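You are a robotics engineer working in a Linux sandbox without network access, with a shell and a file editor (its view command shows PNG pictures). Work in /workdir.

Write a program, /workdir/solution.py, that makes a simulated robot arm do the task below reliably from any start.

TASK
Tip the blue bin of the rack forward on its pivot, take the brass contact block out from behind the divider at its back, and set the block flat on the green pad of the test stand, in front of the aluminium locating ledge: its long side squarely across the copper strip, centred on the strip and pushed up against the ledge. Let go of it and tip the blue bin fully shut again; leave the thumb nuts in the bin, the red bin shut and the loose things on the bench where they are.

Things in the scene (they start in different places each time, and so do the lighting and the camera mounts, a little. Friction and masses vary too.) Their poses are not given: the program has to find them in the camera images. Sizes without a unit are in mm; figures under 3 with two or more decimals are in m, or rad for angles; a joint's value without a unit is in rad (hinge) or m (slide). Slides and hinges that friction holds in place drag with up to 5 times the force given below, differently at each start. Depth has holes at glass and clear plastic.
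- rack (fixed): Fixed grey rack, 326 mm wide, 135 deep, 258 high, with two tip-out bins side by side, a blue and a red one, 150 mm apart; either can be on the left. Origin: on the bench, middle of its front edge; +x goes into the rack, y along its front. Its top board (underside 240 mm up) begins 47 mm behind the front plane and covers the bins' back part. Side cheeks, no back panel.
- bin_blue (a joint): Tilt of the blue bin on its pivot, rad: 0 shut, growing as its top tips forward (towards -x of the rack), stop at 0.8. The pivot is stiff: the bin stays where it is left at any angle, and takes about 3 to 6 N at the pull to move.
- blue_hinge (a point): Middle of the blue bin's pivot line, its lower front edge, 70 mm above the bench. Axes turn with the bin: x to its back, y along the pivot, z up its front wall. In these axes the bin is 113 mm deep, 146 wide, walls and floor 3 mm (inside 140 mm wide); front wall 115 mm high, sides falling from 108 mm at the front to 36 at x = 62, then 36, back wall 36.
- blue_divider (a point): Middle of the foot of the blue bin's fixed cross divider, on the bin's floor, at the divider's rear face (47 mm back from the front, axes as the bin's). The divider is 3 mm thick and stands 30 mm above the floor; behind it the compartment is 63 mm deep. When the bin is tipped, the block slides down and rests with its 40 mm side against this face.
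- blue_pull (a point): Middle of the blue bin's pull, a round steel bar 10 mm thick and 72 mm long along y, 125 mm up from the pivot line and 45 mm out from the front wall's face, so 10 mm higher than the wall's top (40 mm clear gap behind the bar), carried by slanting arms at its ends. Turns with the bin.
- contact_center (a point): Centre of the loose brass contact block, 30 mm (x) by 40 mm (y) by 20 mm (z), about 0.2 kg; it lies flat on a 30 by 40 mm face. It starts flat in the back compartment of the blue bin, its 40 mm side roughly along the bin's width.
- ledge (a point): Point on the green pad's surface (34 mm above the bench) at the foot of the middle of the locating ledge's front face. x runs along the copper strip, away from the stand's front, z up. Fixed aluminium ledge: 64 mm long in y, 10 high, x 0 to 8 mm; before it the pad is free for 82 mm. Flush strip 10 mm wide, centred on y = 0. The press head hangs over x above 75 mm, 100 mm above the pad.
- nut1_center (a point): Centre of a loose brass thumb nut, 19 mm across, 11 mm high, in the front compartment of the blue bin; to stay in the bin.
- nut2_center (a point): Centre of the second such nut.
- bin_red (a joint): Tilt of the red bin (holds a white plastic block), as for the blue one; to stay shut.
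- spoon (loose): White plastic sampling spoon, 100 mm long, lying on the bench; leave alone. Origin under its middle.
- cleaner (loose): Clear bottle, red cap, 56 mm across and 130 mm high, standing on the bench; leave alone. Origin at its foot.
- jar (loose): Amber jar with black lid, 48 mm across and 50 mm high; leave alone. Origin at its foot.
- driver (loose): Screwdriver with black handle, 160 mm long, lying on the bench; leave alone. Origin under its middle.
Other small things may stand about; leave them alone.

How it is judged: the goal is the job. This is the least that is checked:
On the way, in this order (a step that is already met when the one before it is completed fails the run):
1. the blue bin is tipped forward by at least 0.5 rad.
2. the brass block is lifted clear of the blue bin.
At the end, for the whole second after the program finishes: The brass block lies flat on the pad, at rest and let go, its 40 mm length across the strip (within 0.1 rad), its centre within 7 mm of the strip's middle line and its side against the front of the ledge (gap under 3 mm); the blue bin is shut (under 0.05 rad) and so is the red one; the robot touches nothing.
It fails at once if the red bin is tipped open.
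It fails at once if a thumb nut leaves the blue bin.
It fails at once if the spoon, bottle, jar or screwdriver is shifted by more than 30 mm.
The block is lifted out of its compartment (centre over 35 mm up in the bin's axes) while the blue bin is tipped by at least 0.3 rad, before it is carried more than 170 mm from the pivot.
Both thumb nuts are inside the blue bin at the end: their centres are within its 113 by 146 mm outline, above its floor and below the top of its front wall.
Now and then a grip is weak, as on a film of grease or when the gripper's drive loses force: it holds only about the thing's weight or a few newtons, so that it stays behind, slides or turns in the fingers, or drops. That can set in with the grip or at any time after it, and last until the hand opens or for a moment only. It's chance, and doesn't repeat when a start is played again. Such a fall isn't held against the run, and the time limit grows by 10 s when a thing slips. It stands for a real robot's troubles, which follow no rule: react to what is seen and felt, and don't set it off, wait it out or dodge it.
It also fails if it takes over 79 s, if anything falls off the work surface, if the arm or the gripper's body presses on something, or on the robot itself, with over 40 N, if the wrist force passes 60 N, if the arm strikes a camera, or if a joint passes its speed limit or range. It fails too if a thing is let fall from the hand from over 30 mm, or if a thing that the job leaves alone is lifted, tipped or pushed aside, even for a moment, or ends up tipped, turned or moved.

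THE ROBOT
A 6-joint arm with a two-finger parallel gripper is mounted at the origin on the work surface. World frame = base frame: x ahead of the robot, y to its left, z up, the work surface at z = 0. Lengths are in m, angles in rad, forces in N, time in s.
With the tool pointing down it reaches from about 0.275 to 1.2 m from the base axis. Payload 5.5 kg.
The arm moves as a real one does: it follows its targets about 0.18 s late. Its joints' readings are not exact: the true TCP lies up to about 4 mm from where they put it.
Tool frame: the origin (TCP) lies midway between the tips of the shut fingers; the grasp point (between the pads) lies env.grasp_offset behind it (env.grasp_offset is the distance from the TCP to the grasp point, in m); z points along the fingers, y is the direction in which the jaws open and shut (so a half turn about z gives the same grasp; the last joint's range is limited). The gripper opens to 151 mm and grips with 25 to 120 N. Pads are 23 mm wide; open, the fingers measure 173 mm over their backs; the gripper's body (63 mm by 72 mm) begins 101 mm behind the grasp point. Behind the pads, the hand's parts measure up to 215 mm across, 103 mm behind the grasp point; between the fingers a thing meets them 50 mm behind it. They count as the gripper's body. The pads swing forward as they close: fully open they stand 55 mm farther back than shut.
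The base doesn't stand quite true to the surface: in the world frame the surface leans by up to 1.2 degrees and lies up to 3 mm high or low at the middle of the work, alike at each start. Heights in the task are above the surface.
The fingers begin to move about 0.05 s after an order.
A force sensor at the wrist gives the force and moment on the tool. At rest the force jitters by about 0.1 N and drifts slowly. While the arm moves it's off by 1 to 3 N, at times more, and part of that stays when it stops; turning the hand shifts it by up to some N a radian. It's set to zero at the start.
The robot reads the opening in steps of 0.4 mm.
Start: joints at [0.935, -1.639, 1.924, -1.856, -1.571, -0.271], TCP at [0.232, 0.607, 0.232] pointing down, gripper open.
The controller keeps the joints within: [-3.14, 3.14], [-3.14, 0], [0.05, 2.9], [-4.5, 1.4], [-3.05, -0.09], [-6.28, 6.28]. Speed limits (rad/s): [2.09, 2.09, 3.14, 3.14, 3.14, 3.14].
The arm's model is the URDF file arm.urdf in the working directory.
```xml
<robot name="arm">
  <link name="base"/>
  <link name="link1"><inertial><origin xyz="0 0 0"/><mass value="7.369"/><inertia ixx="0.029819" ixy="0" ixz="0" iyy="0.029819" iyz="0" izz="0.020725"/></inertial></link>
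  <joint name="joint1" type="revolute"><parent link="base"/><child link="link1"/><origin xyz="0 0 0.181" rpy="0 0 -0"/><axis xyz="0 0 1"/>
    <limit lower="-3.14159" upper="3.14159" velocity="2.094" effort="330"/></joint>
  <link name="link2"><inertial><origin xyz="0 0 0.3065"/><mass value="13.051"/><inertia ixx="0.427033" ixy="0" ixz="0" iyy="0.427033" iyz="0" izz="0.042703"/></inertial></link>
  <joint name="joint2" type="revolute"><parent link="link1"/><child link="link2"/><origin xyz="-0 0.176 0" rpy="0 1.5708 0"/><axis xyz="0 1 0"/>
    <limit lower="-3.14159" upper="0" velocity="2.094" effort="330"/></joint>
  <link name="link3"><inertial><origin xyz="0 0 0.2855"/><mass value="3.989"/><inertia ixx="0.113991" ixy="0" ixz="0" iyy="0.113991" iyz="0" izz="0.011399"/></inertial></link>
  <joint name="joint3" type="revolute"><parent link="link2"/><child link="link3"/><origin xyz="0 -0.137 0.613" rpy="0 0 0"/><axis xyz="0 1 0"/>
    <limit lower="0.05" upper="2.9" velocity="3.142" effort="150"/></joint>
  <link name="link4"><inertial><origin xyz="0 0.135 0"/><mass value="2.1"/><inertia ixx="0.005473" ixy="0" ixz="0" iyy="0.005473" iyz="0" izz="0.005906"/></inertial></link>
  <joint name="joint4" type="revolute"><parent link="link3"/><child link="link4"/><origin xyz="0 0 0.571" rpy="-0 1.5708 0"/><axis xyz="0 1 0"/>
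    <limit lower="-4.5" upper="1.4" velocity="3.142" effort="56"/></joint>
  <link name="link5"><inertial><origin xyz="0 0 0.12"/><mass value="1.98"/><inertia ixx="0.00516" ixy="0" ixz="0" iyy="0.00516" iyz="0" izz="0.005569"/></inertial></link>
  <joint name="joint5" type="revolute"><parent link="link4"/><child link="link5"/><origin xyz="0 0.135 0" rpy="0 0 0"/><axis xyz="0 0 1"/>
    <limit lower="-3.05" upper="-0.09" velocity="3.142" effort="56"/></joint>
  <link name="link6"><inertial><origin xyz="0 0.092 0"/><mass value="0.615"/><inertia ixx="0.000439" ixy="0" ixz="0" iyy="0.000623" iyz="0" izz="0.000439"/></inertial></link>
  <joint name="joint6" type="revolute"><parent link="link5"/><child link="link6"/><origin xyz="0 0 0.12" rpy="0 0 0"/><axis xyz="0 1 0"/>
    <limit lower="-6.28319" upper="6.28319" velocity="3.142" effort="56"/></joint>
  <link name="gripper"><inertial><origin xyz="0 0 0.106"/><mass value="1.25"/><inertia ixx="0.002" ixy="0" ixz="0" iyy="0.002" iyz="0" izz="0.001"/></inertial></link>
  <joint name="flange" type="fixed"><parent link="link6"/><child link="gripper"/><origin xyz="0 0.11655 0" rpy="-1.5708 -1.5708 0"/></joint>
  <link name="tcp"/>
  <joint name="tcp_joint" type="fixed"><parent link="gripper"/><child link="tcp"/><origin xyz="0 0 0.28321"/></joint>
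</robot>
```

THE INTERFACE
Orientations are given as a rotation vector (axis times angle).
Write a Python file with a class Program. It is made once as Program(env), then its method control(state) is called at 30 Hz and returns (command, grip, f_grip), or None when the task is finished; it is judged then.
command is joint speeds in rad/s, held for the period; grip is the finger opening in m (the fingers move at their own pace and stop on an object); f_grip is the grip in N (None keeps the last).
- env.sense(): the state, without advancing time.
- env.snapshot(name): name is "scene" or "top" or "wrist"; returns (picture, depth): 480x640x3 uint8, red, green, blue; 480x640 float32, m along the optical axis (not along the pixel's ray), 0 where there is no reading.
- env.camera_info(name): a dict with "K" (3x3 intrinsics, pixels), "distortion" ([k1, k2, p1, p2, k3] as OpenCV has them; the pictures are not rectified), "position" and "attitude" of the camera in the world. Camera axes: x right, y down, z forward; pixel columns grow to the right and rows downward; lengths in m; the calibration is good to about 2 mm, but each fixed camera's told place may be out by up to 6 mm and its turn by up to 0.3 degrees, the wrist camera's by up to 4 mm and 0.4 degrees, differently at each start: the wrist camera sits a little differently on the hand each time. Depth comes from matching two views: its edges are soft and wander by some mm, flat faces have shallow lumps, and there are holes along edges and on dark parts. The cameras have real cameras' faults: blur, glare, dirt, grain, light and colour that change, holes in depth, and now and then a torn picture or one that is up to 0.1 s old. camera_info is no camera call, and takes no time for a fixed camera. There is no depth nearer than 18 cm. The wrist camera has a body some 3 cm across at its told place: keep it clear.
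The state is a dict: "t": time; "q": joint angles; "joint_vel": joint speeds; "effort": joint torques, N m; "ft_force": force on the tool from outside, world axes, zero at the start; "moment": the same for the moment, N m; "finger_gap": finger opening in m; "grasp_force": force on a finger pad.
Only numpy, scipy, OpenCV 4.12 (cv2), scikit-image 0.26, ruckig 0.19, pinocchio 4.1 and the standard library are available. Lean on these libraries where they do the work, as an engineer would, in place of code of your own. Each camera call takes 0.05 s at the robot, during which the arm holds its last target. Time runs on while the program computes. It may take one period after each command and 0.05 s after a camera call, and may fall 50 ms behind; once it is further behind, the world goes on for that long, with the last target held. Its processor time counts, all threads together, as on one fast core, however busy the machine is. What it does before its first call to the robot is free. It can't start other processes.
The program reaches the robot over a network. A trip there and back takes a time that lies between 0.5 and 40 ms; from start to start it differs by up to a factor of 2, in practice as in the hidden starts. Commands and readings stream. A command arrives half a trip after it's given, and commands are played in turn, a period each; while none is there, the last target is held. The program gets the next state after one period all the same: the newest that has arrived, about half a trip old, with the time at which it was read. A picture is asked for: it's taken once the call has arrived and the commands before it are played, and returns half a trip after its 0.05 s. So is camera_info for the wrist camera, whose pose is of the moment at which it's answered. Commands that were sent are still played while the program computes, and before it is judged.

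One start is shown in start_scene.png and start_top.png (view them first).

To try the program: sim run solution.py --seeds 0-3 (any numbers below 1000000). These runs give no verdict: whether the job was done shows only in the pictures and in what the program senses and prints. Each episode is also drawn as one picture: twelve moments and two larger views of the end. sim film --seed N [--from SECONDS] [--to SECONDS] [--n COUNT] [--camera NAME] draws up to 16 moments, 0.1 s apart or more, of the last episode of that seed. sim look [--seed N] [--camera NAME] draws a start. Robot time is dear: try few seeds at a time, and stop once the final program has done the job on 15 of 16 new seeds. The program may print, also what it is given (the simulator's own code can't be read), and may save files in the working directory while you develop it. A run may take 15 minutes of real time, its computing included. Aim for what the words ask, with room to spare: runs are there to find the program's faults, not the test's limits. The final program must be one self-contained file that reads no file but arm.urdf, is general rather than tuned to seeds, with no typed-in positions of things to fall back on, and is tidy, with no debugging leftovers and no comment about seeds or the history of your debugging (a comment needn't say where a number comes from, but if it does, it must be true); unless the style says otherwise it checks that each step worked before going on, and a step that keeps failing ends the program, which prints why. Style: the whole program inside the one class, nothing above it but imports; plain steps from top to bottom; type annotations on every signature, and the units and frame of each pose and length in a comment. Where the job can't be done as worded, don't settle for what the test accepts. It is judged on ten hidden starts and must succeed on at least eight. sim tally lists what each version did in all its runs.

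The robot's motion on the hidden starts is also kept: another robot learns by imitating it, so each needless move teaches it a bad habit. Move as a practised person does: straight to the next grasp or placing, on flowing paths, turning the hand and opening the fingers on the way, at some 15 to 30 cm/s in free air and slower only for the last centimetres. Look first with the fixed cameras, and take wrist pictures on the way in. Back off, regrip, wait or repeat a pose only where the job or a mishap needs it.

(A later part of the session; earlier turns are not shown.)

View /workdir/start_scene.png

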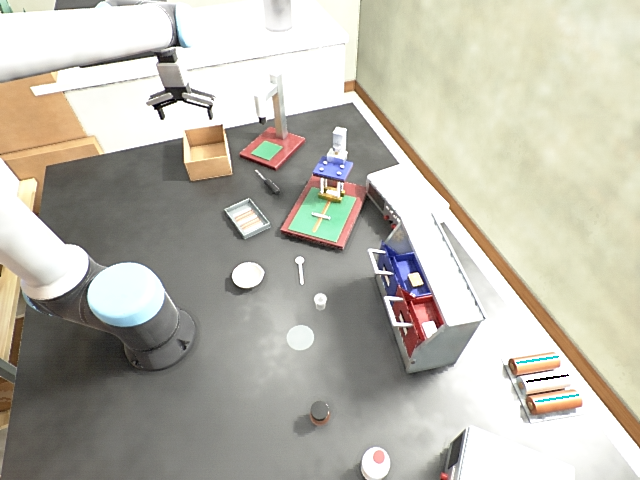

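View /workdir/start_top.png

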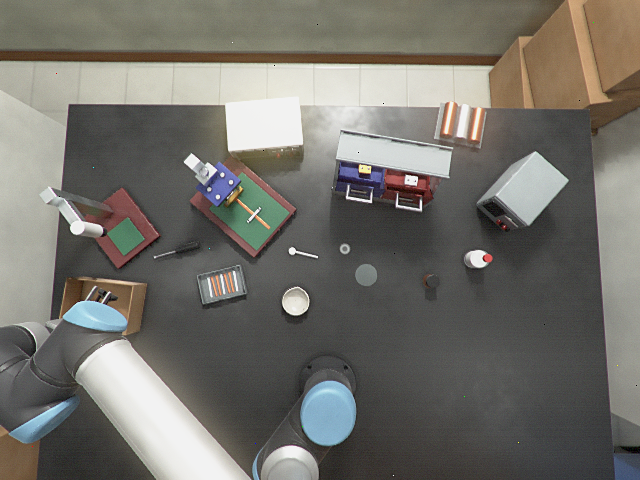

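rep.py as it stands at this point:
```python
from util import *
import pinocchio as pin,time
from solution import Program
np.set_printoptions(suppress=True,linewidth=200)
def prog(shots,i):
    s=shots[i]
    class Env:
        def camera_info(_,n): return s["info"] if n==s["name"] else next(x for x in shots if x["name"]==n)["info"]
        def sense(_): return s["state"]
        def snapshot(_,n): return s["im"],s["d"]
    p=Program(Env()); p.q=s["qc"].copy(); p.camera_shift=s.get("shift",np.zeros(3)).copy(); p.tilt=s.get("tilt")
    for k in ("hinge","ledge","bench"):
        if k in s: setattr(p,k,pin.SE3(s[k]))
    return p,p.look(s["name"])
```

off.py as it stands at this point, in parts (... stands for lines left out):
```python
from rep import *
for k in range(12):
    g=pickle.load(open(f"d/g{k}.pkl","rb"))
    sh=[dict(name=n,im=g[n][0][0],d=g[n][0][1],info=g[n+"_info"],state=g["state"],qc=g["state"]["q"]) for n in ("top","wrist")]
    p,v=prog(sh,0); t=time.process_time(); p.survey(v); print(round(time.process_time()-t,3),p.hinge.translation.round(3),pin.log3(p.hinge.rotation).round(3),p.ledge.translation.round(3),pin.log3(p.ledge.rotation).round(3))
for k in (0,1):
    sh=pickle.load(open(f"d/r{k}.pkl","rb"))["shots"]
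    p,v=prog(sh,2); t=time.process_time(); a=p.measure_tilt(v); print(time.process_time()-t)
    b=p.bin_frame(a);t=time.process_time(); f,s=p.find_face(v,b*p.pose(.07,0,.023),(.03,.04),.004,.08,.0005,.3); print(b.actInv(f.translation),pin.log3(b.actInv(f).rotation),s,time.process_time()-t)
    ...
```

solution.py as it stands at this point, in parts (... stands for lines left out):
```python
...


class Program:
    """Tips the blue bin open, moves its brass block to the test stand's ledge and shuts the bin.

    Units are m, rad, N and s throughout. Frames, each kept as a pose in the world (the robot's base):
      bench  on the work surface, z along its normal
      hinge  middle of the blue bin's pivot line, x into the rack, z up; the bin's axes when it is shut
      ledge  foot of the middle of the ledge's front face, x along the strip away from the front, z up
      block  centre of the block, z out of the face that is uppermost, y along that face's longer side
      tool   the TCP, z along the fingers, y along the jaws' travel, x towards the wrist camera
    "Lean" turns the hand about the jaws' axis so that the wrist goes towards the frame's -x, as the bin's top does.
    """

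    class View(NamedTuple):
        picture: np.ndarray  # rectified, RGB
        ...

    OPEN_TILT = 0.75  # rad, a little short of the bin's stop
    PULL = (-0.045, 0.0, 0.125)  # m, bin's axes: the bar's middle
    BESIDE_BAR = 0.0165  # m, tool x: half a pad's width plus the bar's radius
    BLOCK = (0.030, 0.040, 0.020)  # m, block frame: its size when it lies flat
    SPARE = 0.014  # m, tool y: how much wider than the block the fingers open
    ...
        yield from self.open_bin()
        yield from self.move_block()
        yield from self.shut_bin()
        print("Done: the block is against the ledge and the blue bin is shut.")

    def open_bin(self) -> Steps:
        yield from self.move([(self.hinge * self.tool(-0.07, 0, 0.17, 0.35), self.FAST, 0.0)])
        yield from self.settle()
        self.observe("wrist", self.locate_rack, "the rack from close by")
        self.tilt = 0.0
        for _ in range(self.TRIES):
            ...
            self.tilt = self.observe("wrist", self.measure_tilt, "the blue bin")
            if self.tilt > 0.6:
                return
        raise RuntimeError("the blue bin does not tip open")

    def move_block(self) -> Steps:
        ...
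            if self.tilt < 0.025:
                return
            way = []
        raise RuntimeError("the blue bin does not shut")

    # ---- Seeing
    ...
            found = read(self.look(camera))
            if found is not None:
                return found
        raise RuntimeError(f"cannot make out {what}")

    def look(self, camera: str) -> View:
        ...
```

```bash
cd /workdir; cat > solution.py <<'E'
from collections.abc import Callable, Generator
from itertools import product
from typing import Any, NamedTuple

import cv2
import numpy as np
import pinocchio as pin
from scipy import optimize
from scipy.spatial.transform import Rotation


class Program:
    """Tips the blue bin open, moves its brass block to the test stand's ledge and shuts the bin.

    Units are m, rad, N and s throughout. Frames, each kept as a pose in the world (the robot's base):
      bench  on the work surface, z along its normal
      hinge  middle of the blue bin's pivot line, x into the rack, z up
      bin    the hinge frame turned by the bin's tilt
      ledge  foot of the middle of the ledge's front face, x along the strip away from the front, z up
      block  centre of the block; x, y, z along its 30, 40 and 20 mm edges
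      tool   the TCP, z along the fingers, y along the jaws' travel, x towards the wrist camera
    "Lean" turns the hand about the jaws' axis so that the wrist goes towards -x, as the bin's top does.
    """

    class View(NamedTuple):
        picture: np.ndarray  # rectified, RGB
        cloud: np.ndarray  # a point per pixel, m, world; NaN where there is no depth
        projection: np.ndarray  # 3x4, from world (m) to pixels

    Steps = Generator[np.ndarray, None, Any]  # yields joint speeds, rad/s, one set per period
    Waypoint = tuple[pin.SE3, float]  # tool pose (world) and the speed on the way to it (m/s)

    DT = 1 / 30  # s
    FAST, MEDIUM, SLOW, CAREFUL, CREEP = 0.25, 0.16, 0.07, 0.025, 0.008  # m/s
    TURN = 0.9  # rad/s
    GRIP = 50.0  # N
    TRIES = 3
    BLOCK_TRIES = 6

    OPEN_TILT = 0.75  # rad, a little short of the bin's stop
    PULL = (-0.045, 0.0, 0.125)  # m, bin frame: the bar's middle
    BESIDE_BAR = 0.0165  # m, tool x: half a pad's width plus the bar's radius
    FINGER_SIDE = 0.0113  # m, tool x: the fingers' side that faces the wrist camera
    BLOCK = np.array([0.030, 0.040, 0.020])  # m, block frame: its size
    SPARE = 0.014  # m, tool y: how much wider than the block the fingers open
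    OPENING = BLOCK[1] + SPARE  # m, tool y
    EMPTY = 0.016  # m, tool y: below this opening the fingers hold nothing
    LEANS = (-0.15, 0.8)  # rad, ledge frame: the hand's range between the press and the arm's own base

    # Boxes as (low corner, high corner), m. Bin frame: floor, front wall, divider, back wall, sides and bar.
    BIN = np.array([[[0, -73, 0], [113, 73, 3]], [[0, -73, 0], [3, 73, 115]], [[44, -73, 0], [47, 73, 33]],
                    [[110, -73, 0], [113, 73, 36]], [[0, -73, 0], [113, -70, 36]], [[0, 70, 0], [113, 73, 36]],
                    [[0, -73, 0], [30, -70, 72]], [[0, 70, 0], [30, 73, 72]],
                    [[-49, -36, 121], [-41, 36, 129.5]]]) / 1000
    # Hinge frame moved to the rack's middle: the top board and its front lip.
    BOARD = np.array([[[47, -163, 170], [135, 163, 180]], [[47, -163, 170], [51, 163, 188]]]) / 1000
    # Tool frame, open for the block: fingers, their roots, links, body and camera.
    HAND = np.array([[[-13, -39, -45], [13, 39, -2]], [[-14, -50, -62], [14, 50, -40]], [[-24, -62, -150], [24, 62, -60]],
                     [[-38, -45, -300], [38, 45, -115]], [[38, 0, -260], [115, 45, -200]]]) / 1000

    def __init__(self, env: Any) -> None:
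        self.env = env
        self.model = pin.buildModelFromUrdf("arm.urdf")
        self.data = self.model.createData()
        self.tcp = self.model.getFrameId("tcp")
        self.lenses = {name: self.lens(env.camera_info(name)) for name in ("top", "wrist")}
        self.state = env.sense()
        self.q = self.state["q"].copy()  # rad: the joint target that the commands have added up to
        self.speeds = np.zeros(6)  # rad/s: the last command
        self.gap = self.state["finger_gap"]  # m: the opening ordered
        self.camera_shift = np.zeros(3)  # m, tool frame: correction to the wrist camera's told place
        self.bench = self.hinge = self.ledge = self.pose()  # world; found by survey()
        self.side = 0.0  # m, along the hinge's y: from the rack's middle to the blue bin's
        self.rack_points = np.empty((0, 3))  # m, world: the rack without the blue bin
        self.tilt = 0.0  # rad: the blue bin as last seen
        self.drag = 0.0  # N at the pull: what it takes to move the blue bin
        self.steps = self.job()

    def control(self, state: dict[str, Any]) -> tuple[np.ndarray, float, float] | None:
        self.state = state
        try:
            speeds = next(self.steps, None)
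        except RuntimeError as trouble:
            print(f"Stopped: {trouble}.")
            return None
        if speeds is None:
            return None
        self.speeds = speeds
        self.q = self.q + speeds * self.DT
        return speeds, self.gap, self.GRIP

    # ------------------------------------------------------------------ The job

    def job(self) -> Steps:
        self.observe("top", self.survey, "the rack and the test stand")
        view = yield from self.open_bin()
        yield from self.move_block(view)
        yield from self.shut_bin()
        print("Done: the block is against the ledge and the blue bin is shut.")

    def open_bin(self) -> Steps:
        """Hooks the shut fingers behind the pull and draws it round. Returns the view into the open bin."""
        self.gap = 0.0
        yield from self.move([(self.over_pull(), self.FAST)])
        yield from self.settle()
        self.observe("wrist", self.locate_rack, "the rack from close by")
        for _ in range(self.TRIES):
            jammed, loads = self.pressed(45), []

            def watch() -> bool:
                loads.append(self.state["ft_force"])
                return jammed()

            yield from self.move([(self.at_pull(self.tilt - 0.04, 1, 0.015), self.MEDIUM),
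                                  (self.at_pull(self.tilt - 0.04, 1), self.SLOW),
                                  *self.arc(self.tilt, self.OPEN_TILT, 1)], watch, give=True)
            reached = self.tilt_at_hand(1)
            tangent = self.tangent(reached - 0.1)
            self.drag = abs(np.median(loads[-15:], axis=0) @ tangent - loads[0] @ tangent)
            yield from self.move([(self.at_pull(reached - 0.07, 1), self.SLOW),
                                  (self.at_pull(reached - 0.07, 1, 0.02), self.MEDIUM),
                                  (self.bin_frame(reached) * self.tool(0.02, 0, 0.14, -0.07), self.FAST),
                                  (self.over_bin(reached), self.MEDIUM)], fingers=(2, self.OPENING))
            yield from self.settle()
            view = self.observe("wrist", self.measure_tilt, "the blue bin")
            if self.tilt > 0.6:
                return view
            yield from self.move([(self.withdrawn(0.05), self.MEDIUM)], fingers=(0, 0.0))
        raise RuntimeError("the blue bin does not tip open")

    def move_block(self, view: View) -> Steps:
        """Picks the block up from wherever it lies and seats it, until it is seen to lie right."""
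        for attempt in range(self.BLOCK_TRIES + 1):
            block, view = yield from self.search_block(view)
            if self.seated(block):
                return
            if attempt == self.BLOCK_TRIES:
                break
            grasp, speed = self.plan_grasp(block, view)
            if (yield from self.grip(grasp, speed)) and (yield from self.carry(grasp)):
                yield from self.place(grasp.actInv(block))
            self.gap = self.OPENING
            yield from self.wait_for(lambda: self.state["finger_gap"] > self.OPENING - 0.001, 0.7)
            yield from self.settle()
            view = self.look("wrist")
        raise RuntimeError("the block does not come to lie against the ledge")

    def search_block(self, view: View) -> Steps:
        """Returns the block's pose (world) and its view: from here or, after a fall, from other viewpoints."""
        for view in (view, None):
            view = view or self.look("wrist")
            if (block := self.find_block(view)) is not None:
                return block, view
        for viewpoint in self.viewpoints():
            yield from self.move(self.route(viewpoint, self.MEDIUM))
            yield from self.settle()
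            for _ in range(2):
                view = self.look("wrist")
                if (block := self.find_block(view)) is not None:
                    return block, view
        raise RuntimeError("the block is nowhere to be seen")

    def grip(self, grasp: pin.SE3, speed: float) -> Steps:
        """Goes to the tool pose (world), the last stretch at this speed (m/s), and grips. True if it holds."""
        away = grasp.actInv(self.hand())
        in_line = np.hypot(*away.translation[:2]) < 0.004 and np.linalg.norm(pin.log3(away.rotation)) < 0.1
        way = [] if in_line and away.translation[2] > -0.04 else self.route(grasp * self.pose(z=-0.03), self.MEDIUM)
        yield from self.touch([*way, (grasp, speed)], grasp.rotation[:, 2], 8, back=0.001)
        yield from self.wait_for(lambda: self.lag() < 0.002, 0.3)
        self.gap = 0.0
        yield from self.wait_for(lambda: self.state["grasp_force"] > 0.8 * self.GRIP or self.lost(), 0.6)
        yield from self.hold(0.1)
        return not self.lost() and not self.slack()

    def carry(self, grasp: pin.SE3) -> Steps:
        """Takes the block from the grasp (world) to above the ledge. True if it is still in the hand there."""
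        height = self.bench.actInv(grasp.translation)[2]  # m above the bench
        on_stand = np.linalg.norm(self.ledge.actInv(grasp.translation)[:2]) < 0.13
        past_rack = self.hinge * self.tool(-0.11, 0.12 - self.side, 0.14, 0.35)
        behind = self.hinge.actInv(grasp.translation)[1] < 0.11 - self.side
        lift = 0.045 if on_stand else ((0.235 if behind else 0.14) - height) / -grasp.rotation[2, 2]  # m, tool -z
        way = [(grasp * self.pose(0.001, 0, -0.03), self.SLOW), (grasp * self.pose(z=-max(lift, 0.035)), 0.2)]
        way += [(past_rack, self.FAST)] if behind else []
        way += [(self.ledge * self.tool(-0.03, 0, 0.055), self.FAST)]

        def slipping_at_start() -> bool:
            return self.slack() and np.linalg.norm(self.hand().translation - grasp.translation) < 0.03

        if (yield from self.move(way, lambda: self.lost() or slipping_at_start())):
            yield from self.brake()
            if not self.lost():
                yield from self.touch([(grasp, self.CAREFUL)], grasp.rotation[:, 2], 5, back=0.0005)
            return False
        yield from self.settle()
        return not self.lost()

    def place(self, expected: pin.SE3) -> Steps:
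        """Sets the held block (expected pose: tool frame) on the pad and slides it to the ledge.

        A block held so that it cannot be seated is set down before the ledge, as flat as the hand can turn it.
        """
        view = self.observe("wrist", self.locate_ledge, "the ledge")
        centre, wanted, section = self.measure_held(view, expected)
        lean = self.reachable_lean(wanted)
        left = wanted - lean  # rad: how far the block is then still from flat
        extent = abs(pin.rpy.rpyToMatrix(0.0, left, 0.0)) @ section / 2  # m, ledge frame: half its size
        seatable = abs(np.sin(left)) < 0.03 and section[1] == self.BLOCK[1]
        x = -extent[0] - 0.0035 if seatable else -0.04  # m, ledge frame: the block's centre

        def above_pad(height: float) -> pin.SE3:
            return self.ledge * self.tool(x, 0, extent[2] + height, lean) * self.pose(*-centre)

        up, forward = self.ledge.rotation[:, 2], self.ledge.rotation[:, 0]
        way = [(above_pad(0.02), self.MEDIUM), (above_pad(0.0035), self.SLOW), (above_pad(-0.005), self.CREEP)]
        yield from self.touch(way, -up, 4, back=0.0005, abort=self.lost)
        if seatable and not self.lost():
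            pushed = pin.SE3(np.eye(3), forward * 0.009) * self.hand()
            yield from self.touch([(pushed, self.CREEP)], forward, 5, abort=self.lost)

    def shut_bin(self) -> Steps:
        """Pushes the pull round with the shut fingers until the bin meets its stop."""
        way = [(self.withdrawn(0.035), self.MEDIUM), (self.hinge * self.tool(-0.17, 0.13, 0.1, 0.45), self.FAST)]
        for _ in range(self.TRIES):
            way += [(self.at_pull(self.tilt + 0.1, -1, 0.02), self.FAST), (self.at_pull(self.tilt + 0.1, -1), self.MEDIUM),
                    *self.arc(self.tilt + 0.06, 0.03, -1), (self.at_pull(-0.04, -1), self.CREEP)]
            yield from self.touch(way, self.tangent(0.0), 1.2 * self.drag + 6, give=True, fingers=(1, 0.0))
            reached = self.tilt_at_hand(-1)
            yield from self.move([(self.at_pull(reached + 0.06, -1), self.SLOW),
                                  (self.at_pull(reached + 0.08, -1, 0.045), self.MEDIUM)])
            yield from self.settle()
            self.observe("wrist", self.measure_tilt, "the blue bin")
            if self.tilt < 0.032:
                return
            way = []
        raise RuntimeError("the blue bin does not shut")

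    # ------------------------------------------------------------------ Planning

    def seated(self, block: pin.SE3) -> bool:
        """Whether the block (world) lies flat, square, centred and against the ledge."""
        lying = self.ledge.actInv(block)
        (x, y, z), axes = lying.translation, abs(lying.rotation)
        gap = -x - self.BLOCK[0] / 2  # m, ledge x
        return abs(gap) < 0.002 and abs(y) < 0.004 and abs(z - self.BLOCK[2] / 2) < 0.003 and axes[1, 1] > np.cos(0.06) and axes[2, 2] > 0.99

    def plan_grasp(self, block: pin.SE3, view: View) -> tuple[pin.SE3, float]:
        """The tool pose (world) in which to grip the block (world), and the speed (m/s) for the last stretch."""
        bin_ = self.bin_frame(self.tilt)
        lying = bin_.actInv(block)
        x, y, z = lying.translation
        if abs(x - 0.062) < 0.004 and abs(y) < 0.022 and abs(lying.rotation[1, 1]) > 0.99 and abs(lying.rotation[2, 2]) > 0.99:
            # Square against the divider. Keep a little off the divider, and off the nearer side wall.
            inward = np.clip(y - np.clip(y, -0.01, 0.01), -0.003, 0.003)  # m, bin y
            return bin_ * self.tool(x + 0.0012, y - inward, z - 0.0065), self.SLOW

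        things = np.vstack([view.cloud[::4, ::4].reshape(-1, 3), self.rack_points])  # m, world
        things = things[np.linalg.norm(things - block.translation - [0, 0, 0.12], axis=1) < 0.2]
        things = things[self.distance(self.local(block, things), self.box(self.BLOCK)) > 0.004]
        things = things[self.distance(self.local(self.hand(), things), self.HAND) > 0.004]
        outward = block.translation[:2] / np.linalg.norm(block.translation[:2])
        options = []
        for axis, sign in product((1, 0), (1, -1)):
            jaws = sign * block.rotation[:, axis]
            ahead = np.cross(jaws, [0, 0, 1])
            if abs(jaws[2]) > 0.6 or ahead[:2] @ outward < -0.35:
                continue
            ahead /= np.linalg.norm(ahead)
            upright = pin.SE3(np.c_[ahead, jaws, np.cross(ahead, jaws)], block.translation)
            normal = upright.rotation.T @ block.rotation[:, 2]
            flat = self.half_turn(np.arctan2(-normal[0], normal[2]))  # rad: the lean that is square to the block
            for lean in [np.clip(flat, -0.3, 0.8), *np.arange(-0.3, 0.81, 0.15)]:
                left = lean - flat - self.reachable_lean(lean - flat)
                awkward = abs(self.half_turn(left)) + 0.4 * abs(lean - flat) + 0.2 * abs(lean)
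                awkward += 1.5 * (axis == 0) - 0.2 * ahead[:2] @ outward
                for aside, deep in product((0.0, 0.005, -0.005), (0.0065, 0.002, -0.003)):  # m, tool x and z
                    grasp = upright * self.tool(0, 0, 0, lean) * self.pose(aside, 0, deep)
                    options.append((awkward + 60 * abs(aside) - 60 * deep, grasp))
        best, least = None, np.inf
        for cost, grasp in sorted(options, key=lambda option: option[0]):
            if cost > least:
                break
            hits = np.sum(self.distance(self.local(grasp, things), self.HAND) < 0)
            if hits < 25 and cost + 0.1 * hits < least and self.within_reach(grasp * self.pose(z=-0.1)):
                best, least = grasp, cost + 0.1 * hits
        if best is None:
            raise RuntimeError("the block lies where the hand cannot get at it")
        return best, self.CAREFUL

    def reachable_lean(self, wanted: float) -> float:
        """The lean (rad) at the stand that comes nearest to the wanted one, give or take half a turn."""
        middle = np.mean(self.LEANS)
        return float(np.clip(middle + self.half_turn(wanted - middle), *self.LEANS))

    def viewpoints(self) -> list[pin.SE3]:
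        """Tool poses (world) from which a fallen block may be seen, the likeliest first."""
        x, y, _ = self.hinge.actInv(self.hand().translation)
        on_stand = np.linalg.norm(self.ledge.actInv(self.hand().translation)[:2]) < 0.1
        bin_ = [self.over_bin(self.tilt), self.hinge * self.tool(-0.06, 0, 0.15, 0.35)]
        stand = [self.ledge * self.tool(-0.11, 0, 0.13, 0.2)]
        bench = [self.hinge * self.tool(back, y, 0.13, 0.3) for back in (-0.18, -0.28)]
        if on_stand:
            return stand + bench + bin_
        return bin_ + bench + stand if abs(y) < 0.08 and x > -0.11 else bench + bin_ + stand

    def route(self, goal: pin.SE3, speed: float) -> list[Waypoint]:
        """A way to the tool pose (world), arriving at this speed (m/s); by way of a safe height if it is far."""
        hand = self.hand()
        away = goal.actInv(hand)
        aside, above = np.hypot(*away.translation[:2]), -away.translation[2]  # m, in the goal's axes
        if aside < 0.04 and np.linalg.norm(pin.log3(away.rotation)) < 0.25:
            return [(self.withdrawn(0.005 - above), self.MEDIUM), (goal, speed)] if above < 0 else [(goal, speed)]
        by_rack = min(self.hinge.actInv(pose.translation)[1] for pose in (hand, goal)) < 0.2 - self.side
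        safe = 0.23 if by_rack else 0.11  # m above the bench
        raised = [pose * self.pose(z=max(safe - self.bench.actInv(pose.translation)[2], 0) / pose.rotation[2, 2])
                  for pose in (hand, goal)]
        return [(raised[0], self.MEDIUM), (raised[1], self.FAST), (goal, speed)]

    def arc(self, start: float, end: float, side: int) -> list[Waypoint]:
        """The way on which the fingers take the pull from one tilt (rad) to another."""
        return [(self.at_pull(tilt, side), self.SLOW) for tilt in np.linspace(start, end, 16)]

    def at_pull(self, tilt: float, side: int, up: float = -0.016) -> pin.SE3:
        """Tool pose (world) behind (side 1) or before (-1) the bar at this tilt, the tips `up` (m) above its middle."""
        lean = 0.35 + 0.3 * tilt
        return self.bin_frame(tilt) * self.pose(*self.PULL, tilt=lean - tilt) * self.tool(side * self.BESIDE_BAR, 0, up)

    def tilt_at_hand(self, side: int) -> float:
        """The bin's tilt (rad) if the fingers are against this side of the bar."""
        here = self.hand().translation
        return min(np.arange(-0.05, 0.9, 0.01), key=lambda tilt: np.linalg.norm(self.at_pull(tilt, side).translation - here))

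    def tangent(self, tilt: float) -> np.ndarray:
        """The direction (world) in which the bar moves at this tilt as the bin shuts."""
        return self.bin_frame(tilt).rotation @ np.cross([0, 1, 0], self.PULL) / np.linalg.norm(self.PULL)

    def over_pull(self) -> pin.SE3:
        """Tool pose (world) with both bins in the wrist camera's view."""
        return self.hinge * self.tool(-0.07, 0, 0.17, 0.35)

    def over_bin(self, tilt: float) -> pin.SE3:
        """Tool pose (world) square above the back compartment of the bin at this tilt."""
        return self.bin_frame(tilt) * self.tool(0.06, 0, 0.105)

    def withdrawn(self, length: float) -> pin.SE3:
        """Tool pose (world) this far (m) back along the fingers."""
        return self.hand() * self.pose(z=-length)

    # ------------------------------------------------------------------ Seeing

    def survey(self, view: View) -> bool:
        """Finds the bench, the blue bin's hinge and the ledge, to about a centimetre, in a view from above."""
        low = view.cloud[::4, ::4].reshape(-1, 3)
        low = low[abs(low[:, 2]) < 0.025]
        if len(low) < 1000:
            return False
        plane = optimize.least_squares(lambda c: low[:, :2] @ c[:2] + c[2] - low[:, 2], np.zeros(3), loss="cauchy", f_scale=0.004).x
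        self.bench = pin.SE3(pin.exp3(np.array([plane[1], -plane[0], 0])), np.array([0, 0, plane[2]]))
        # The rack's top board and the stand's base plate: height above the bench, size and height tolerance, m.
        found = []
        for height, size, tolerance in ((0.252, (0.094, 0.326), 0.024), (0.032, (0.300, 0.222), 0.014)):
            face, score = self.find_face(view, self.bench * self.pose(0.6, 0, height), size, tolerance, 0.7, 0.004)
            if score < 0.8:
                return False
            found.append(face if face.rotation[:2, 0] @ face.translation[:2] > 0 else face * self.pose(yaw=np.pi))
        pivots = found[0] * self.pose(-0.091, 0, -0.182)  # world: the pivot line's middle, between the bins
        points = self.local(pivots, view.cloud)
        blueness = []
        for y in (-0.075, 0.075):
            colours = view.picture[self.inside(points, (0.03, y, 0.06), (0.05, 0.06, 0.07))].astype(float)
            if len(colours) < 50:
                return False
            blueness.append(np.median(colours[:, 2] - colours[:, 0]))
        self.side = 0.075 if blueness[1] > blueness[0] else -0.075
        self.hinge = pivots * self.pose(y=self.side)
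        self.ledge = found[1] * self.pose(-0.057, 0, 0.002)
        return np.ptp(blueness) > 10

    def locate_rack(self, view: View) -> bool:
        """Corrects the wrist camera's place by the shut fingers, then fits the rack's shape to the view."""
        hand = self.hand()
        points = self.local(hand, view.cloud)
        fingers = points[self.inside(points, (0.011, 0, -0.022), (0.009, 0.02, 0.011))]  # m, tool frame
        shift = np.zeros(3)  # m, tool frame
        if len(fingers) > 250:
            shift[:2] = self.FINGER_SIDE - np.median(fingers[:, 0]), -np.percentile(fingers[:, 1], [4, 96]).mean()
        cloud = view.cloud[::3, ::3].reshape(-1, 3) + hand.rotation @ shift
        points = self.local(self.hinge, cloud)
        boxes = np.vstack([self.BIN, self.BIN - [0, 2 * self.side, 0], self.BOARD - [0, self.side, 0]])
        correction, share = self.fit(points[self.inside(points, (0, -self.side, 0.09), (0.07, 0.16, 0.11))], boxes, [0, 1, 2, 5])
        if share < 0.6:
            return False
        self.camera_shift += shift
        self.hinge = self.hinge * correction
        fixed = (abs(points[:, 1]) > 0.08) | ((points[:, 2] > 0.16) & (points[:, 0] > 0.03))
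        self.rack_points = cloud[fixed & self.inside(points, (0.03, -self.side, 0.1), (0.1, 0.18, 0.1))][::3]
        return True

    def measure_tilt(self, view: View) -> bool:
        """Finds the tilt at which the blue bin's shape agrees best with the view."""
        points = self.local(self.hinge, view.cloud[::4, ::4]).reshape(-1, 3)
        points = points[(abs(points[:, 1]) < 0.06) & (np.hypot(points[:, 0], points[:, 2]) < 0.14) & (points[:, 2] > -0.005)]
        if len(points) < 100:
            return False

        def agreement(tilt: float) -> float:
            return np.exp(-(self.distance(self.local(self.pose(tilt=tilt), points), self.BIN) / 0.003) ** 2).mean()

        rough = max(np.arange(-0.04, 0.85, 0.04), key=agreement)
        self.tilt = max(rough + np.arange(-0.03, 0.031, 0.005), key=agreement)
        return agreement(self.tilt) > 0.35

    def locate_ledge(self, view: View) -> bool:
        """Finds the pad's height and the ledge's top, 8 by 64 mm and 10 mm above it, near where they are expected."""
        points = self.local(self.ledge, view.cloud[::3, ::3])
        pad = points[self.inside(points, (0, 0, 0), (0.07, 0.06, 0.02))]
        if len(pad) < 200:
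            return False
        size = (0.008, 0.064)  # m, ledge x and y
        top, score = self.find_face(view, self.ledge * self.pose(0.004, 0, np.median(pad[:, 2]) + 0.01), size, 0.005, 0.065, turn=0.2)
        if score < 0.9:
            return False
        self.ledge = self.align_edges(view, top, size) * self.pose(-0.004, 0, -0.01)
        return True

    def find_block(self, view: View) -> pin.SE3 | None:
        """The block's pose (world): flat in the back compartment or before the ledge, or else anyhow."""
        size = (self.BLOCK[0], self.BLOCK[1])
        for top in (self.bin_frame(self.tilt) * self.pose(0.07, 0, 0.023), self.ledge * self.pose(-0.015, 0, 0.02)):
            if np.linalg.norm(top.translation - self.hand().translation) < 0.15:
                face, score = self.find_face(view, top, size, 0.004, 0.07, turn=0.3)
                points = self.local(face, view.cloud[::2, ::2])
                points = points[self.inside(points, (0, 0, 0), (0.011, 0.016, 0.008))]
                if score > 1.2 and len(points) > 20 and np.ptp(np.percentile(points[:, 2], [15, 85])) < 0.0025:
                    face = self.align_edges(view, face * self.pose(z=np.median(points[:, 2])), size)
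                    return face * self.pose(z=-self.BLOCK[2] / 2)
        return self.find_tumbled_block(view)

    def find_tumbled_block(self, view: View) -> pin.SE3 | None:
        """The pose (world) of the brass patch whose main plane best matches a face of the block."""
        hue, saturation, value = cv2.split(cv2.cvtColor(cv2.blur(view.picture, (3, 3)), cv2.COLOR_RGB2HSV))
        height = self.local(self.bench, view.cloud)[..., 2]
        on_pad = self.inside(self.local(self.ledge, view.cloud), (0.05, 0, 0), (0.14, 0.09, 0.004))
        in_bin = self.inside(self.local(self.bin_frame(self.tilt), view.cloud), (0.03, 0, 0.07), (0.09, 0.075, 0.075))
        brass = (hue > 12) & (hue < 36) & (saturation > 45) & (value > 40) & (height > 0.005) & ((height < 0.09) | in_bin) & ~on_pad
        count, labels, stats, _ = cv2.connectedComponentsWithStats(brass.astype(np.uint8))
        best, best_score = None, 1.25
        for label in sorted(range(1, count), key=lambda i: -stats[i, cv2.CC_STAT_AREA])[:3]:
            points = view.cloud[labels == label].astype(float)
            if len(points) < 200:
                break
            plane = self.main_plane(points[::len(points) // 200], view)
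            for turned in (self.pose(), self.pose(tilt=np.pi / 2), pin.SE3(pin.rpy.rpyToMatrix(np.pi / 2, 0.0, 0.0), np.zeros(3))):
                length, width, depth = abs(turned.rotation) @ self.BLOCK  # m, the face's axes
                face, score = self.find_face(view, plane, (length, width), 0.003, 0.05)
                if score > best_score:
                    best, best_score = self.align_edges(view, face, (length, width)) * self.pose(z=-depth / 2) * turned, score
        return best

    def measure_held(self, view: View, expected: pin.SE3) -> tuple[np.ndarray, float, np.ndarray]:
        """How the block (expected pose: tool frame) sits in the fingers.

        Returns its centre (m, tool frame), the lean (rad) at which it is flat, and its size when flat (m, jaws along y).
        """
        across = int(abs(expected.rotation[1, 1]) > 0.7)  # the block's axis that lies along the jaws
        section = self.BLOCK[[1 - across, across, 2]]
        pitch = self.half_turn(np.arctan2(-expected.rotation[0, 2], expected.rotation[2, 2]))
        start = self.pose(*expected.translation * [1, 0, 1], tilt=pitch)
        points = self.local(self.hand(), view.cloud[::2, ::2])
        points = points[self.inside(points, (0, 0, -0.002), (0.04, 0.011, 0.036))]
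        held, best = start, 0.6
        for turn in (0.0, 0.5, -0.5, 1.0, -1.0, 1.5):
            guess = start * self.pose(tilt=turn)
            correction, _ = self.fit(self.local(guess, points), self.box(section), [0, 2, 4])
            misses = abs(self.distance(self.local(guess * correction, points), self.box(section)))
            share = np.sum(misses < 0.0015) / max(len(points), 100)
            if share > best:
                held, best = guess * correction, share
            if best > 0.85:
                break
        return held.translation.copy(), self.half_turn(np.arctan2(-held.rotation[0, 2], held.rotation[2, 2])), section

    def find_face(self, view: View, frame: pin.SE3, size: tuple[float, float], tolerance: float, span: float,
                  cell: float = 0.0005, turn: float = np.pi / 2) -> tuple[pin.SE3, float]:
        """Looks in the xy plane of the frame (world) for a free-standing rectangle of this size (m, x and y).

        Points within the tolerance (m) of the plane vote for it, others against; holes in the depth abstain.
        The search covers +-span (m) in cells (m) and +-turn (rad). Returns its pose (world) and a score up to 2.
        """
        normal = frame.rotation[:, 2]
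        off = abs(view.cloud @ normal.astype(np.float32) - float(frame.translation @ normal))
        votes = (off < tolerance).astype(np.float32) - (off >= tolerance)
        half = int(span / cell)
        inner = np.round(np.array(size) / cell) // 2 * 2 + 1  # cells
        outer = inner + 12

        def match(yaw: float) -> tuple[float, float, tuple[int, int]]:
            plan = cv2.GaussianBlur(self.plan_view(view, votes, frame * self.pose(yaw=yaw), (half, half), cell), (0, 0), 1.5)
            face, whole = (cv2.boxFilter(plan, -1, box.astype(int), normalize=False, borderType=cv2.BORDER_CONSTANT)
                           for box in (inner, outer))
            _, score, _, place = cv2.minMaxLoc(face / float(inner.prod()) - (whole - face) / float(outer.prod() - inner.prod()))
            return score, yaw, place

        _, yaw, _ = max(map(match, np.arange(-turn, turn + 0.01, 0.1)))
        score, yaw, place = max(map(match, yaw + np.arange(-0.06, 0.061, 0.01)))
        return frame * self.pose(yaw=yaw) * self.pose(*(np.array(place) - half) * cell), score

    def align_edges(self, view: View, face: pin.SE3, size: tuple[float, float]) -> pin.SE3:
        """Fits a rectangle (pose: world; size: m) to the picture's edges, which are sharper than the depth's."""
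        cell = 0.00025  # m
        cells = np.round(np.array(size) / cell).astype(int)
        slack = 10  # cells either way

        def match(yaw: float) -> tuple[float, float, list[float]]:
            plan = self.plan_view(view, view.picture, face * self.pose(yaw=yaw), cells // 2 + slack, cell).astype(np.float32)
            strength, shift = 0.0, []
            for axis, strip in enumerate((plan[slack:-slack], plan[:, slack:-slack])):
                edges = np.linalg.norm(np.gradient(cv2.GaussianBlur(strip.mean(axis)[:, None], (0, 0), 1.5)[:, 0], axis=0), axis=1)
                both = np.sqrt(edges[:-cells[axis]]) + np.sqrt(edges[cells[axis]:])
                strength += float(edges @ edges) * cells[1 - axis]
                shift.append((both.argmax() - slack) * cell)
            return strength, yaw, shift

        _, yaw, shift = max(map(match, np.arange(-0.14, 0.141, 0.007)))
        return face * self.pose(yaw=yaw) * self.pose(*shift)

    def fit(self, points: np.ndarray, boxes: np.ndarray, free: list[int]) -> tuple[pin.SE3, float]:
        """Moves boxes onto points (m, same frame), along and about the free axes (0-2 shifts, 3-5 turns).

        Returns the motion and the share of the nearby points that then lie within 2 mm of the boxes.
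        """
        points = points[self.distance(points, boxes) < 0.015]
        if len(points) < 60:
            return self.pose(), 0.0
        points = points[::max(1, len(points) // 900)]

        def motion(values: np.ndarray) -> pin.SE3:
            twist = np.zeros(6)
            twist[free] = values
            return pin.SE3(pin.exp3(twist[3:] * 10), twist[:3])

        values = np.zeros(len(free))
        for scale in (0.004, 0.001):
            result = optimize.least_squares(lambda v: self.distance(self.local(motion(v), points), boxes), values,
                                            loss="cauchy", f_scale=scale, x_scale=0.01, max_nfev=10, ftol=1e-3)
            values = result.x
        return motion(values), float(np.mean(abs(result.fun) < 0.002))

    @staticmethod
    def main_plane(points: np.ndarray, view: View) -> pin.SE3:
        """A frame (world) amid the largest flat part of the points (m, world), z towards the camera."""
        a, b, c = points[np.random.default_rng(0).integers(len(points), size=(3, 200))]
        normals = np.cross(b - a, c - a)
        areas = np.linalg.norm(normals, axis=1, keepdims=True)
        near = abs(normals @ points.T - np.sum(normals * a, axis=1, keepdims=True)) < 0.001 * areas
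        flat = points[near[near.sum(axis=1).argmax()]]
        centre = flat.mean(axis=0)
        axes = np.linalg.svd(flat - centre, full_matrices=False)[2]
        normal = -np.sign(axes[2] @ view.projection[2, :3]) * axes[2]
        return pin.SE3(np.c_[axes[0], np.cross(normal, axes[0]), normal], centre)

    @staticmethod
    def plan_view(view: View, image: np.ndarray, frame: pin.SE3, half: tuple[int, int], cell: float) -> np.ndarray:
        """The image laid on the xy plane of the frame (world): x across, y down, +-half cells of this size (m)."""
        grid = np.array([[cell, 0, -half[0] * cell], [0, cell, -half[1] * cell], [0, 0, 0], [0, 0, 1]])
        return cv2.warpPerspective(image, view.projection @ frame.homogeneous @ grid, (2 * half[0] + 1, 2 * half[1] + 1),
                                   flags=cv2.WARP_INVERSE_MAP | cv2.INTER_LINEAR)

    def observe(self, camera: str, read: Callable[[View], bool], what: str) -> View:
        """Takes pictures until one can be read."""
        for _ in range(self.TRIES + 1):
            view = self.look(camera)
            if read(view):
                return view
        raise RuntimeError(f"cannot make out {what}")

    def look(self, camera: str) -> View:
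        picture, depth = self.env.snapshot(camera)
        info = self.env.camera_info(camera)
        maps, rays = self.lenses[camera]
        shift = self.hand().rotation @ self.camera_shift if camera == "wrist" else np.zeros(3)  # m, world
        place = pin.SE3(Rotation.from_rotvec(info["attitude"]).as_matrix(), info["position"] + shift)
        depth = cv2.remap(depth, *maps, cv2.INTER_NEAREST)
        cloud = cv2.transform(rays * np.where(depth > 0, depth, np.nan)[..., None], place.homogeneous[:3])
        return self.View(cv2.remap(picture, *maps, cv2.INTER_LINEAR), cloud, info["K"] @ place.inverse().homogeneous[:3])

    @staticmethod
    def lens(info: dict[str, Any]) -> tuple[tuple[np.ndarray, np.ndarray], np.ndarray]:
        """A camera's rectifying maps, and each rectified pixel's ray (camera frame) at unit depth."""
        maps = cv2.initUndistortRectifyMap(info["K"], info["distortion"], None, info["K"], (640, 480), cv2.CV_32FC1)
        rows, columns = np.mgrid[:480, :640]
        return maps, (np.dstack([columns, rows, np.ones_like(rows)]) @ np.linalg.inv(info["K"]).T).astype(np.float32)

    # ------------------------------------------------------------------ Moving and feeling

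    def move(self, way: list[Waypoint], until: Callable[[], bool] | None = None, last_leg: Callable[[], bool] | None = None,
             give: bool = False, fingers: tuple[int, float] | None = None) -> Steps:
        """Follows the waypoints on straight legs with rounded corners. True if a condition cut it short.

        `until` is watched all the way, `last_leg` only there. With `give` the hand yields to forces towards and away
        from the bin's pivot. `fingers` is the leg at which to order a new opening, and that opening (m).
        """
        start = self.hand()
        knots, times = [np.r_[start.translation, 0, 0, 0]], [0.0]  # place (world) and turn (start's axes); s
        for pose, speed in way:
            knots.append(np.r_[pose.translation, pin.log3(start.rotation.T @ pose.rotation)])
            step = knots[-1] - knots[-2]
            times.append(times[-1] + max(np.linalg.norm(step[:3]) / speed, np.linalg.norm(step[3:]) / self.TURN, 1e-3))
        window = np.hanning(13)[1:-1]
        clock = np.arange(-9, times[-1] / self.DT + 11) * self.DT
        path = np.transpose([np.convolve(np.interp(clock, times, k), window / window.sum(), "valid") for k in np.transpose(knots)])
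        rest, eased = self.state["ft_force"], np.zeros(3)  # N and m, world
        for t, point in zip(clock + 2 * self.DT, path):
            if (until and until()) or (last_leg and t > times[-2] - 0.2 and last_leg()):
                return True
            if fingers and t > times[fingers[0]]:
                self.gap = fingers[1]
            if give:
                radial = self.hinge.rotation @ (self.hinge.actInv(point[:3]) * [1, 0, 1])
                radial /= np.linalg.norm(radial)
                load = (self.state["ft_force"] - rest) @ radial
                eased += radial * (load - np.clip(load, -4, 4)) * 0.0002 * self.DT
            yield self.speeds_to(pin.SE3(start.rotation @ pin.exp3(point[3:]), point[:3] + eased))
        return False

    def touch(self, way: list[Waypoint], along: np.ndarray, limit: float, back: float = 0.0,
              abort: Callable[[], bool] | None = None, give: bool = False, fingers: tuple[int, float] | None = None) -> Steps:
        """Moves until, on the last leg, the push along this direction (world) passes the limit (N).

        The target, which runs ahead of the arm, is then taken back to `back` (m) short of where the arm is.
        """
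        rest, jammed = self.state["ft_force"], self.pressed(45)

        def felt() -> bool:
            return (rest - self.state["ft_force"]) @ along > limit

        if (yield from self.move(way, lambda: jammed() or bool(abort and abort()), felt, give, fingers)):
            target = self.hand()
            ahead = (target.translation - self.forward(self.state["q"]).translation) @ along + back  # m
            periods = 2 + int(abs(ahead) / 0.004)
            for period in range(1, periods + 1):
                yield self.speeds_to(pin.SE3(np.eye(3), -along * ahead * period / periods) * target)
            yield from self.hold(0.15)

    def brake(self) -> Steps:
        for _ in range(4):
            yield self.speeds * 0.55

    def hold(self, seconds: float) -> Steps:
        yield from self.wait_for(lambda: False, seconds)

    def settle(self) -> Steps:
        yield from self.wait_for(lambda: self.lag() < 0.0004, 0.7)

    def wait_for(self, ready: Callable[[], bool], seconds: float) -> Steps:
        for _ in range(round(seconds / self.DT)):
            if ready():
                return
            yield np.zeros(6)

    def pressed(self, limit: float) -> Callable[[], bool]:
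        """A test of whether the wrist force has changed from now by more than the limit (N)."""
        rest = self.state["ft_force"]
        return lambda: np.linalg.norm(self.state["ft_force"] - rest) > limit

    def lost(self) -> bool:
        return self.state["finger_gap"] < self.EMPTY

    def slack(self) -> bool:
        return self.state["grasp_force"] < 0.3 * self.GRIP

    def lag(self) -> float:
        """How far (m) the TCP is from its target."""
        return float(np.linalg.norm(self.forward(self.state["q"]).translation - self.hand().translation))

    # ------------------------------------------------------------------ Kinematics and geometry

    def speeds_to(self, goal: pin.SE3) -> np.ndarray:
        """The joint speeds (rad/s) that take the target to this tool pose (world) in one period."""
        q = self.inverse(goal, 2)
        speeds = (q - self.q) / self.DT
        if not self.within_limits(q, 0.02) or np.any(abs(speeds) > 0.95 * self.model.velocityLimit):
            raise RuntimeError("the way leads beyond the joints' limits")
        return speeds

    def within_reach(self, goal: pin.SE3) -> bool:
        q = self.inverse(goal, 25)
        return self.within_limits(q, 0.1) and np.linalg.norm(self.forward(q).translation - goal.translation) < 0.001

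    def within_limits(self, q: np.ndarray, margin: float) -> bool:
        return bool(np.all((q > self.model.lowerPositionLimit + margin) & (q < self.model.upperPositionLimit - margin)))

    def inverse(self, goal: pin.SE3, rounds: int) -> np.ndarray:
        """Joint angles (rad) for the tool pose (world), by Newton's method from the present target."""
        q = self.q.copy()
        for _ in range(rounds):
            error = pin.log6(self.forward(q).actInv(goal)).vector
            step = np.linalg.solve(pin.computeFrameJacobian(self.model, self.data, q, self.tcp), error)
            q += step / max(1.0, abs(step).max() / 0.3)
        return q

    def forward(self, q: np.ndarray) -> pin.SE3:
        pin.framesForwardKinematics(self.model, self.data, q)
        return self.data.oMf[self.tcp].copy()

    def hand(self) -> pin.SE3:
        """The tool's target pose (world)."""
        return self.forward(self.q)

    def bin_frame(self, tilt: float) -> pin.SE3:
        return self.hinge * self.pose(tilt=tilt)

    def tool(self, x: float, y: float, z: float, lean: float = 0.0) -> pin.SE3:
        """A tool pose at this place (m) in some frame: fingers down its z, camera towards its x, then leaned (rad)."""
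        return self.pose(x, y, z, lean) * pin.SE3(np.diag([1.0, -1.0, -1.0]), np.zeros(3))

    @staticmethod
    def pose(x: float = 0.0, y: float = 0.0, z: float = 0.0, tilt: float = 0.0, yaw: float = 0.0) -> pin.SE3:
        """A shift (m), then a yaw about z, then a tilt that takes z towards -x (rad)."""
        return pin.SE3(pin.rpy.rpyToMatrix(0.0, -float(tilt), float(yaw)), np.array([x, y, z], float))

    @staticmethod
    def half_turn(angle: float) -> float:
        """The angle (rad) brought within a quarter turn of zero by half turns."""
        return float((angle + np.pi / 2) % np.pi - np.pi / 2)

    @staticmethod
    def local(frame: pin.SE3, points: np.ndarray) -> np.ndarray:
        """Points (m) from the frame's parent into the frame."""
        return (points - frame.translation) @ frame.rotation

    @staticmethod
    def inside(points: np.ndarray, centre: tuple[float, ...], half: tuple[float, ...]) -> np.ndarray:
        """Which points lie in the box of this centre and half size (m, same frame)."""
        return np.all(abs(points - centre) < half, axis=-1)

    @staticmethod
    def box(size: np.ndarray) -> np.ndarray:
        """One box of this size (m) about the origin."""
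        return np.array([[-size / 2, size / 2]])

    @staticmethod
    def distance(points: np.ndarray, boxes: np.ndarray) -> np.ndarray:
        """Each point's distance (m) from the nearest box, negative inside."""
        beyond = np.maximum(boxes[:, 0].T[:, :, None] - points.T[:, None], points.T[:, None] - boxes[:, 1].T[:, :, None])
        return (np.sqrt((np.maximum(beyond, 0) ** 2).sum(axis=0)) + np.minimum(beyond.max(axis=0), 0)).min(axis=0)
E
cat > off.py <<'E'
from rep import *
of=Program.find_face
def ff(s,*a,**k):
    r=of(s,*a,**k); print("   score %.2f"%r[1],end=""); return r
Program.find_face=ff
def sh_(T,B): 
    if B is None: return None
    L=T.actInv(B); return (L.translation*1e3).round(1),pin.log3(L.rotation).round(3)
for k in range(12):
    g=pickle.load(open(f"d/g{k}.pkl","rb"))
    sh=[dict(name=n,im=g[n][0][0],d=g[n][0][1],info=g[n+"_info"],state=g["state"],qc=g["state"]["q"]) for n in ("top","wrist")]
    p,v=prog(sh,0); print(p.survey(v),p.hinge.translation.round(3),pin.log3(p.hinge.rotation).round(3),p.ledge.translation.round(3),pin.log3(p.ledge.rotation).round(3))
for k in range(2,8):
    print("==",k)
    sh=pickle.load(open(f"d/r{k}.pkl","rb"))["shots"]
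    sh[1]["hinge"]=sh[2]["hinge"]; sh[1]["shift"]=sh[2]["shift"]
    p,v=prog(sh,1); p.measure_tilt(v); print("tilt0",p.tilt)
    p,v=prog(sh,2); p.measure_tilt(v); b=p.bin_frame(p.tilt); t=time.time(); B=p.find_block(v); print(sh_(b,B),time.time()-t); t=time.time();print(sh_(b,p.find_tumbled_block(v)),time.time()-t)
    if k==6: continue
    p,v=prog(sh,3); L0=p.ledge; p.locate_ledge(v); L=p.ledge; print(sh_(L0,L)); t=time.time()
    print(p.measure_held(v,p.tool(0,0,0).inverse()*p.pose(-.0015,0,.0065)),time.time()-t)
    p,v=prog(sh,4); p.ledge=L; B=p.find_block(v); print(sh_(L,B),p.seated(B)); print(sh_(L,p.find_tumbled_block(v)))
E
python3 off.py
```

```text
   score 1.57   score 1.34True [ 0.625 -0.019  0.075] [-0.012 -0.    -0.251] [0.556 0.285 0.035] [-0.011  0.005  0.689]
   score 1.58   score 1.33True [ 0.605 -0.148  0.069] [-0.008  0.002 -0.111] [0.575 0.267 0.03 ] [-0.007  0.005  0.729]
   score 1.54   score 1.34True [ 0.609 -0.211  0.072] [-0.014  0.001 -0.311] [0.539 0.25  0.03 ] [-0.011  0.008  0.869]
   score 1.55   score 1.32True [ 0.584 -0.247  0.08 ] [-0.016 -0.    -0.181] [0.569 0.241 0.036] [-0.015  0.007  0.759]
   score 1.55   score 1.31True [ 0.589 -0.233  0.08 ] [-0.012 -0.004 -0.291] [0.537 0.228 0.038] [-0.013  0.003  0.759]
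   score 1.56   score 1.33True [ 0.647 -0.029  0.074] [-0.013 -0.    -0.251] [0.524 0.278 0.035] [-0.012  0.005  0.709]
   score 1.55   score 1.30True [ 0.62  -0.007  0.072] [-0.013  0.    -0.151] [0.547 0.277 0.032] [-0.012  0.005  0.549]
   score 1.57   score 1.32True [ 0.634 -0.086  0.074] [-0.017 -0.002 -0.231] [0.545 0.266 0.033] [-0.016  0.006  0.659]
   score 1.57   score 1.29True [ 0.602 -0.164  0.079] [-0.013 -0.005 -0.261] [0.539 0.261 0.037] [-0.014  0.001  0.529]
   score 1.56   score 1.32True [ 0.655 -0.09   0.067] [-0.013 -0.001 -0.161] [0.538 0.25  0.026] [-0.013  0.004  0.689]
   score 1.55   score 1.33True [ 0.615 -0.245  0.074] [-0.01   0.    -0.291] [0.571 0.219 0.034] [-0.008  0.006  0.839]
   score 1.57   score 1.28True [ 0.614 -0.067  0.075] [-0.014  0.002 -0.301] [0.517 0.263 0.035] [-0.012  0.008  0.539]
== 2
tilt0 0.0050000000000000044
   score 1.30(array([61.8, -4.5, 11.2]), array([ 0.   , -0.   ,  0.007])) 0.052347421646118164
   score 1.39   score 1.16   score 1.17   score 0.74   score 0.83   score 0.86(array([61.9, -4.6, 11.5]), array([0.002, 0.006, 0.012])) 0.20954513549804688
   score 1.23(array([ 2.3,  4. , -1.2]), array([0.   , 0.   , 0.007]))
(array([-0.00223188,  0.        , -0.00506503]), 0.028060523389841885, array([0.03, 0.04, 0.02])) 0.007838249206542969
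   score 1.35(array([-16. ,   1.5,  10. ]), array([ 0.   ,  0.   , -0.004])) True
   score 1.35   score 0.96   score 1.07   score 1.12   score 1.27   score 1.08   score 0.45   score 0.59   score 0.67(array([-16.1,   1.2,   9.8]), array([ 0.031, -0.027, -3.138]))
== 3
tilt0 0.010000000000000009
   score 1.25(array([60.6,  6.9, 12.5]), array([ 0.   , -0.   ,  0.004])) 0.05086827278137207
   score 1.29   score 0.98   score 1.01(array([60.3,  7.3, 12.4]), array([ 0.032, -0.027,  3.141])) 0.12471556663513184
   score 1.54(array([11.9,  5.4,  1.1]), array([ 0.   , -0.   , -0.004]))
(array([-0.00298499,  0.        , -0.00472031]), -0.004033895539902632, array([0.03, 0.04, 0.02])) 0.007541179656982422
   score 1.33(array([-15.8,   0.2,   9.6]), array([0.   , 0.   , 0.063])) False
   score 1.32   score 0.94   score 1.07   score 1.35   score 1.14   score 1.02(array([-14.1,  37.7,  40.4]), array([1.501, 0.002, 0.058]))
== 4
tilt0 0.0050000000000000044
   score 1.36(array([62. , -3.8, 10.9]), array([-0.   ,  0.   ,  0.017])) 0.04973649978637695
   score 1.48   score 1.09   score 1.15   score 0.54   score 0.72   score 0.84(array([61.7, -4.1, 10.8]), array([-0.042, -0.021, -3.124])) 0.19496607780456543
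   score 1.53(array([ 7.2, -8.7,  3.3]), array([0.   , 0.   , 0.018]))
(array([-0.00161533,  0.        , -0.00533261]), 0.044081147869276416, array([0.03, 0.04, 0.02])) 0.00804591178894043
   score 1.27(array([-15.2,   0.5,  10. ]), array([ 0.  ,  0.  , -0.03])) True
   score 1.29   score 0.94   score 1.01(array([-15.5,   0.7,   9.8]), array([ 0.002, -0.008,  3.111]))
== 5
tilt0 0.025000000000000005
   score 1.46(array([62. , -0.6, 12.7]), array([0.   , 0.   , 0.012])) 0.05029869079589844
   score 1.54   score 1.11   score 1.12(array([62. , -0.4, 12.7]), array([-0.005,  0.019, -3.128])) 0.1344144344329834
   score 1.52(array([ 2.1,  3.7, -2.7]), array([-0.   , -0.   ,  0.016]))
(array([-0.0021942 ,  0.        , -0.00447733]), 0.005581085459838153, array([0.03, 0.04, 0.02])) 0.008151054382324219
   score 1.39(array([-15.3,   0.3,   9.4]), array([-0.   ,  0.   , -0.014])) True
   score 1.39   score 0.98   score 1.08(array([-15.6,   0.3,   9.1]), array([ 0.01 , -0.011,  3.128]))
== 6
tilt0 0.02500000000000001
   score 1.31(array([62.9, 13.1, 12.2]), array([ 0.   , -0.   ,  0.011])) 0.052437543869018555
   score 1.41   score 1.06   score 1.07   score 0.68   score 0.90   score 1.04(array([62.8, 13.1, 12. ]), array([-0.001, -0.001,  0.009])) 0.20099496841430664
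== 7
tilt0 0.030000000000000013
   score 1.36(array([62.4,  9.8, 12.4]), array([-0.   ,  0.   ,  0.011])) 0.04913187026977539
   score 1.46   score 1.06   score 1.11   score 0.58   score 0.72   score 0.78(array([62.6,  9.9, 12.5]), array([ 0.041,  0.005, -3.128])) 0.21500468254089355
   score 1.53(array([10.6,  2.6, -3. ]), array([0.   , 0.   , 0.019]))
(array([-0.00287184,  0.        , -0.00553343]), 0.0003581346576988498, array([0.03, 0.04, 0.02])) 0.007935762405395508
   score 1.31(array([-15.8,   0.7,   9.8]), array([-0.   ,  0.   ,  0.037])) True
   score 1.30   score 0.95   score 1.05   score 1.08   score 0.95   score 0.91(array([-15.8,   0.6,   9.6]), array([-0.016, -0.004,  0.042]))
```

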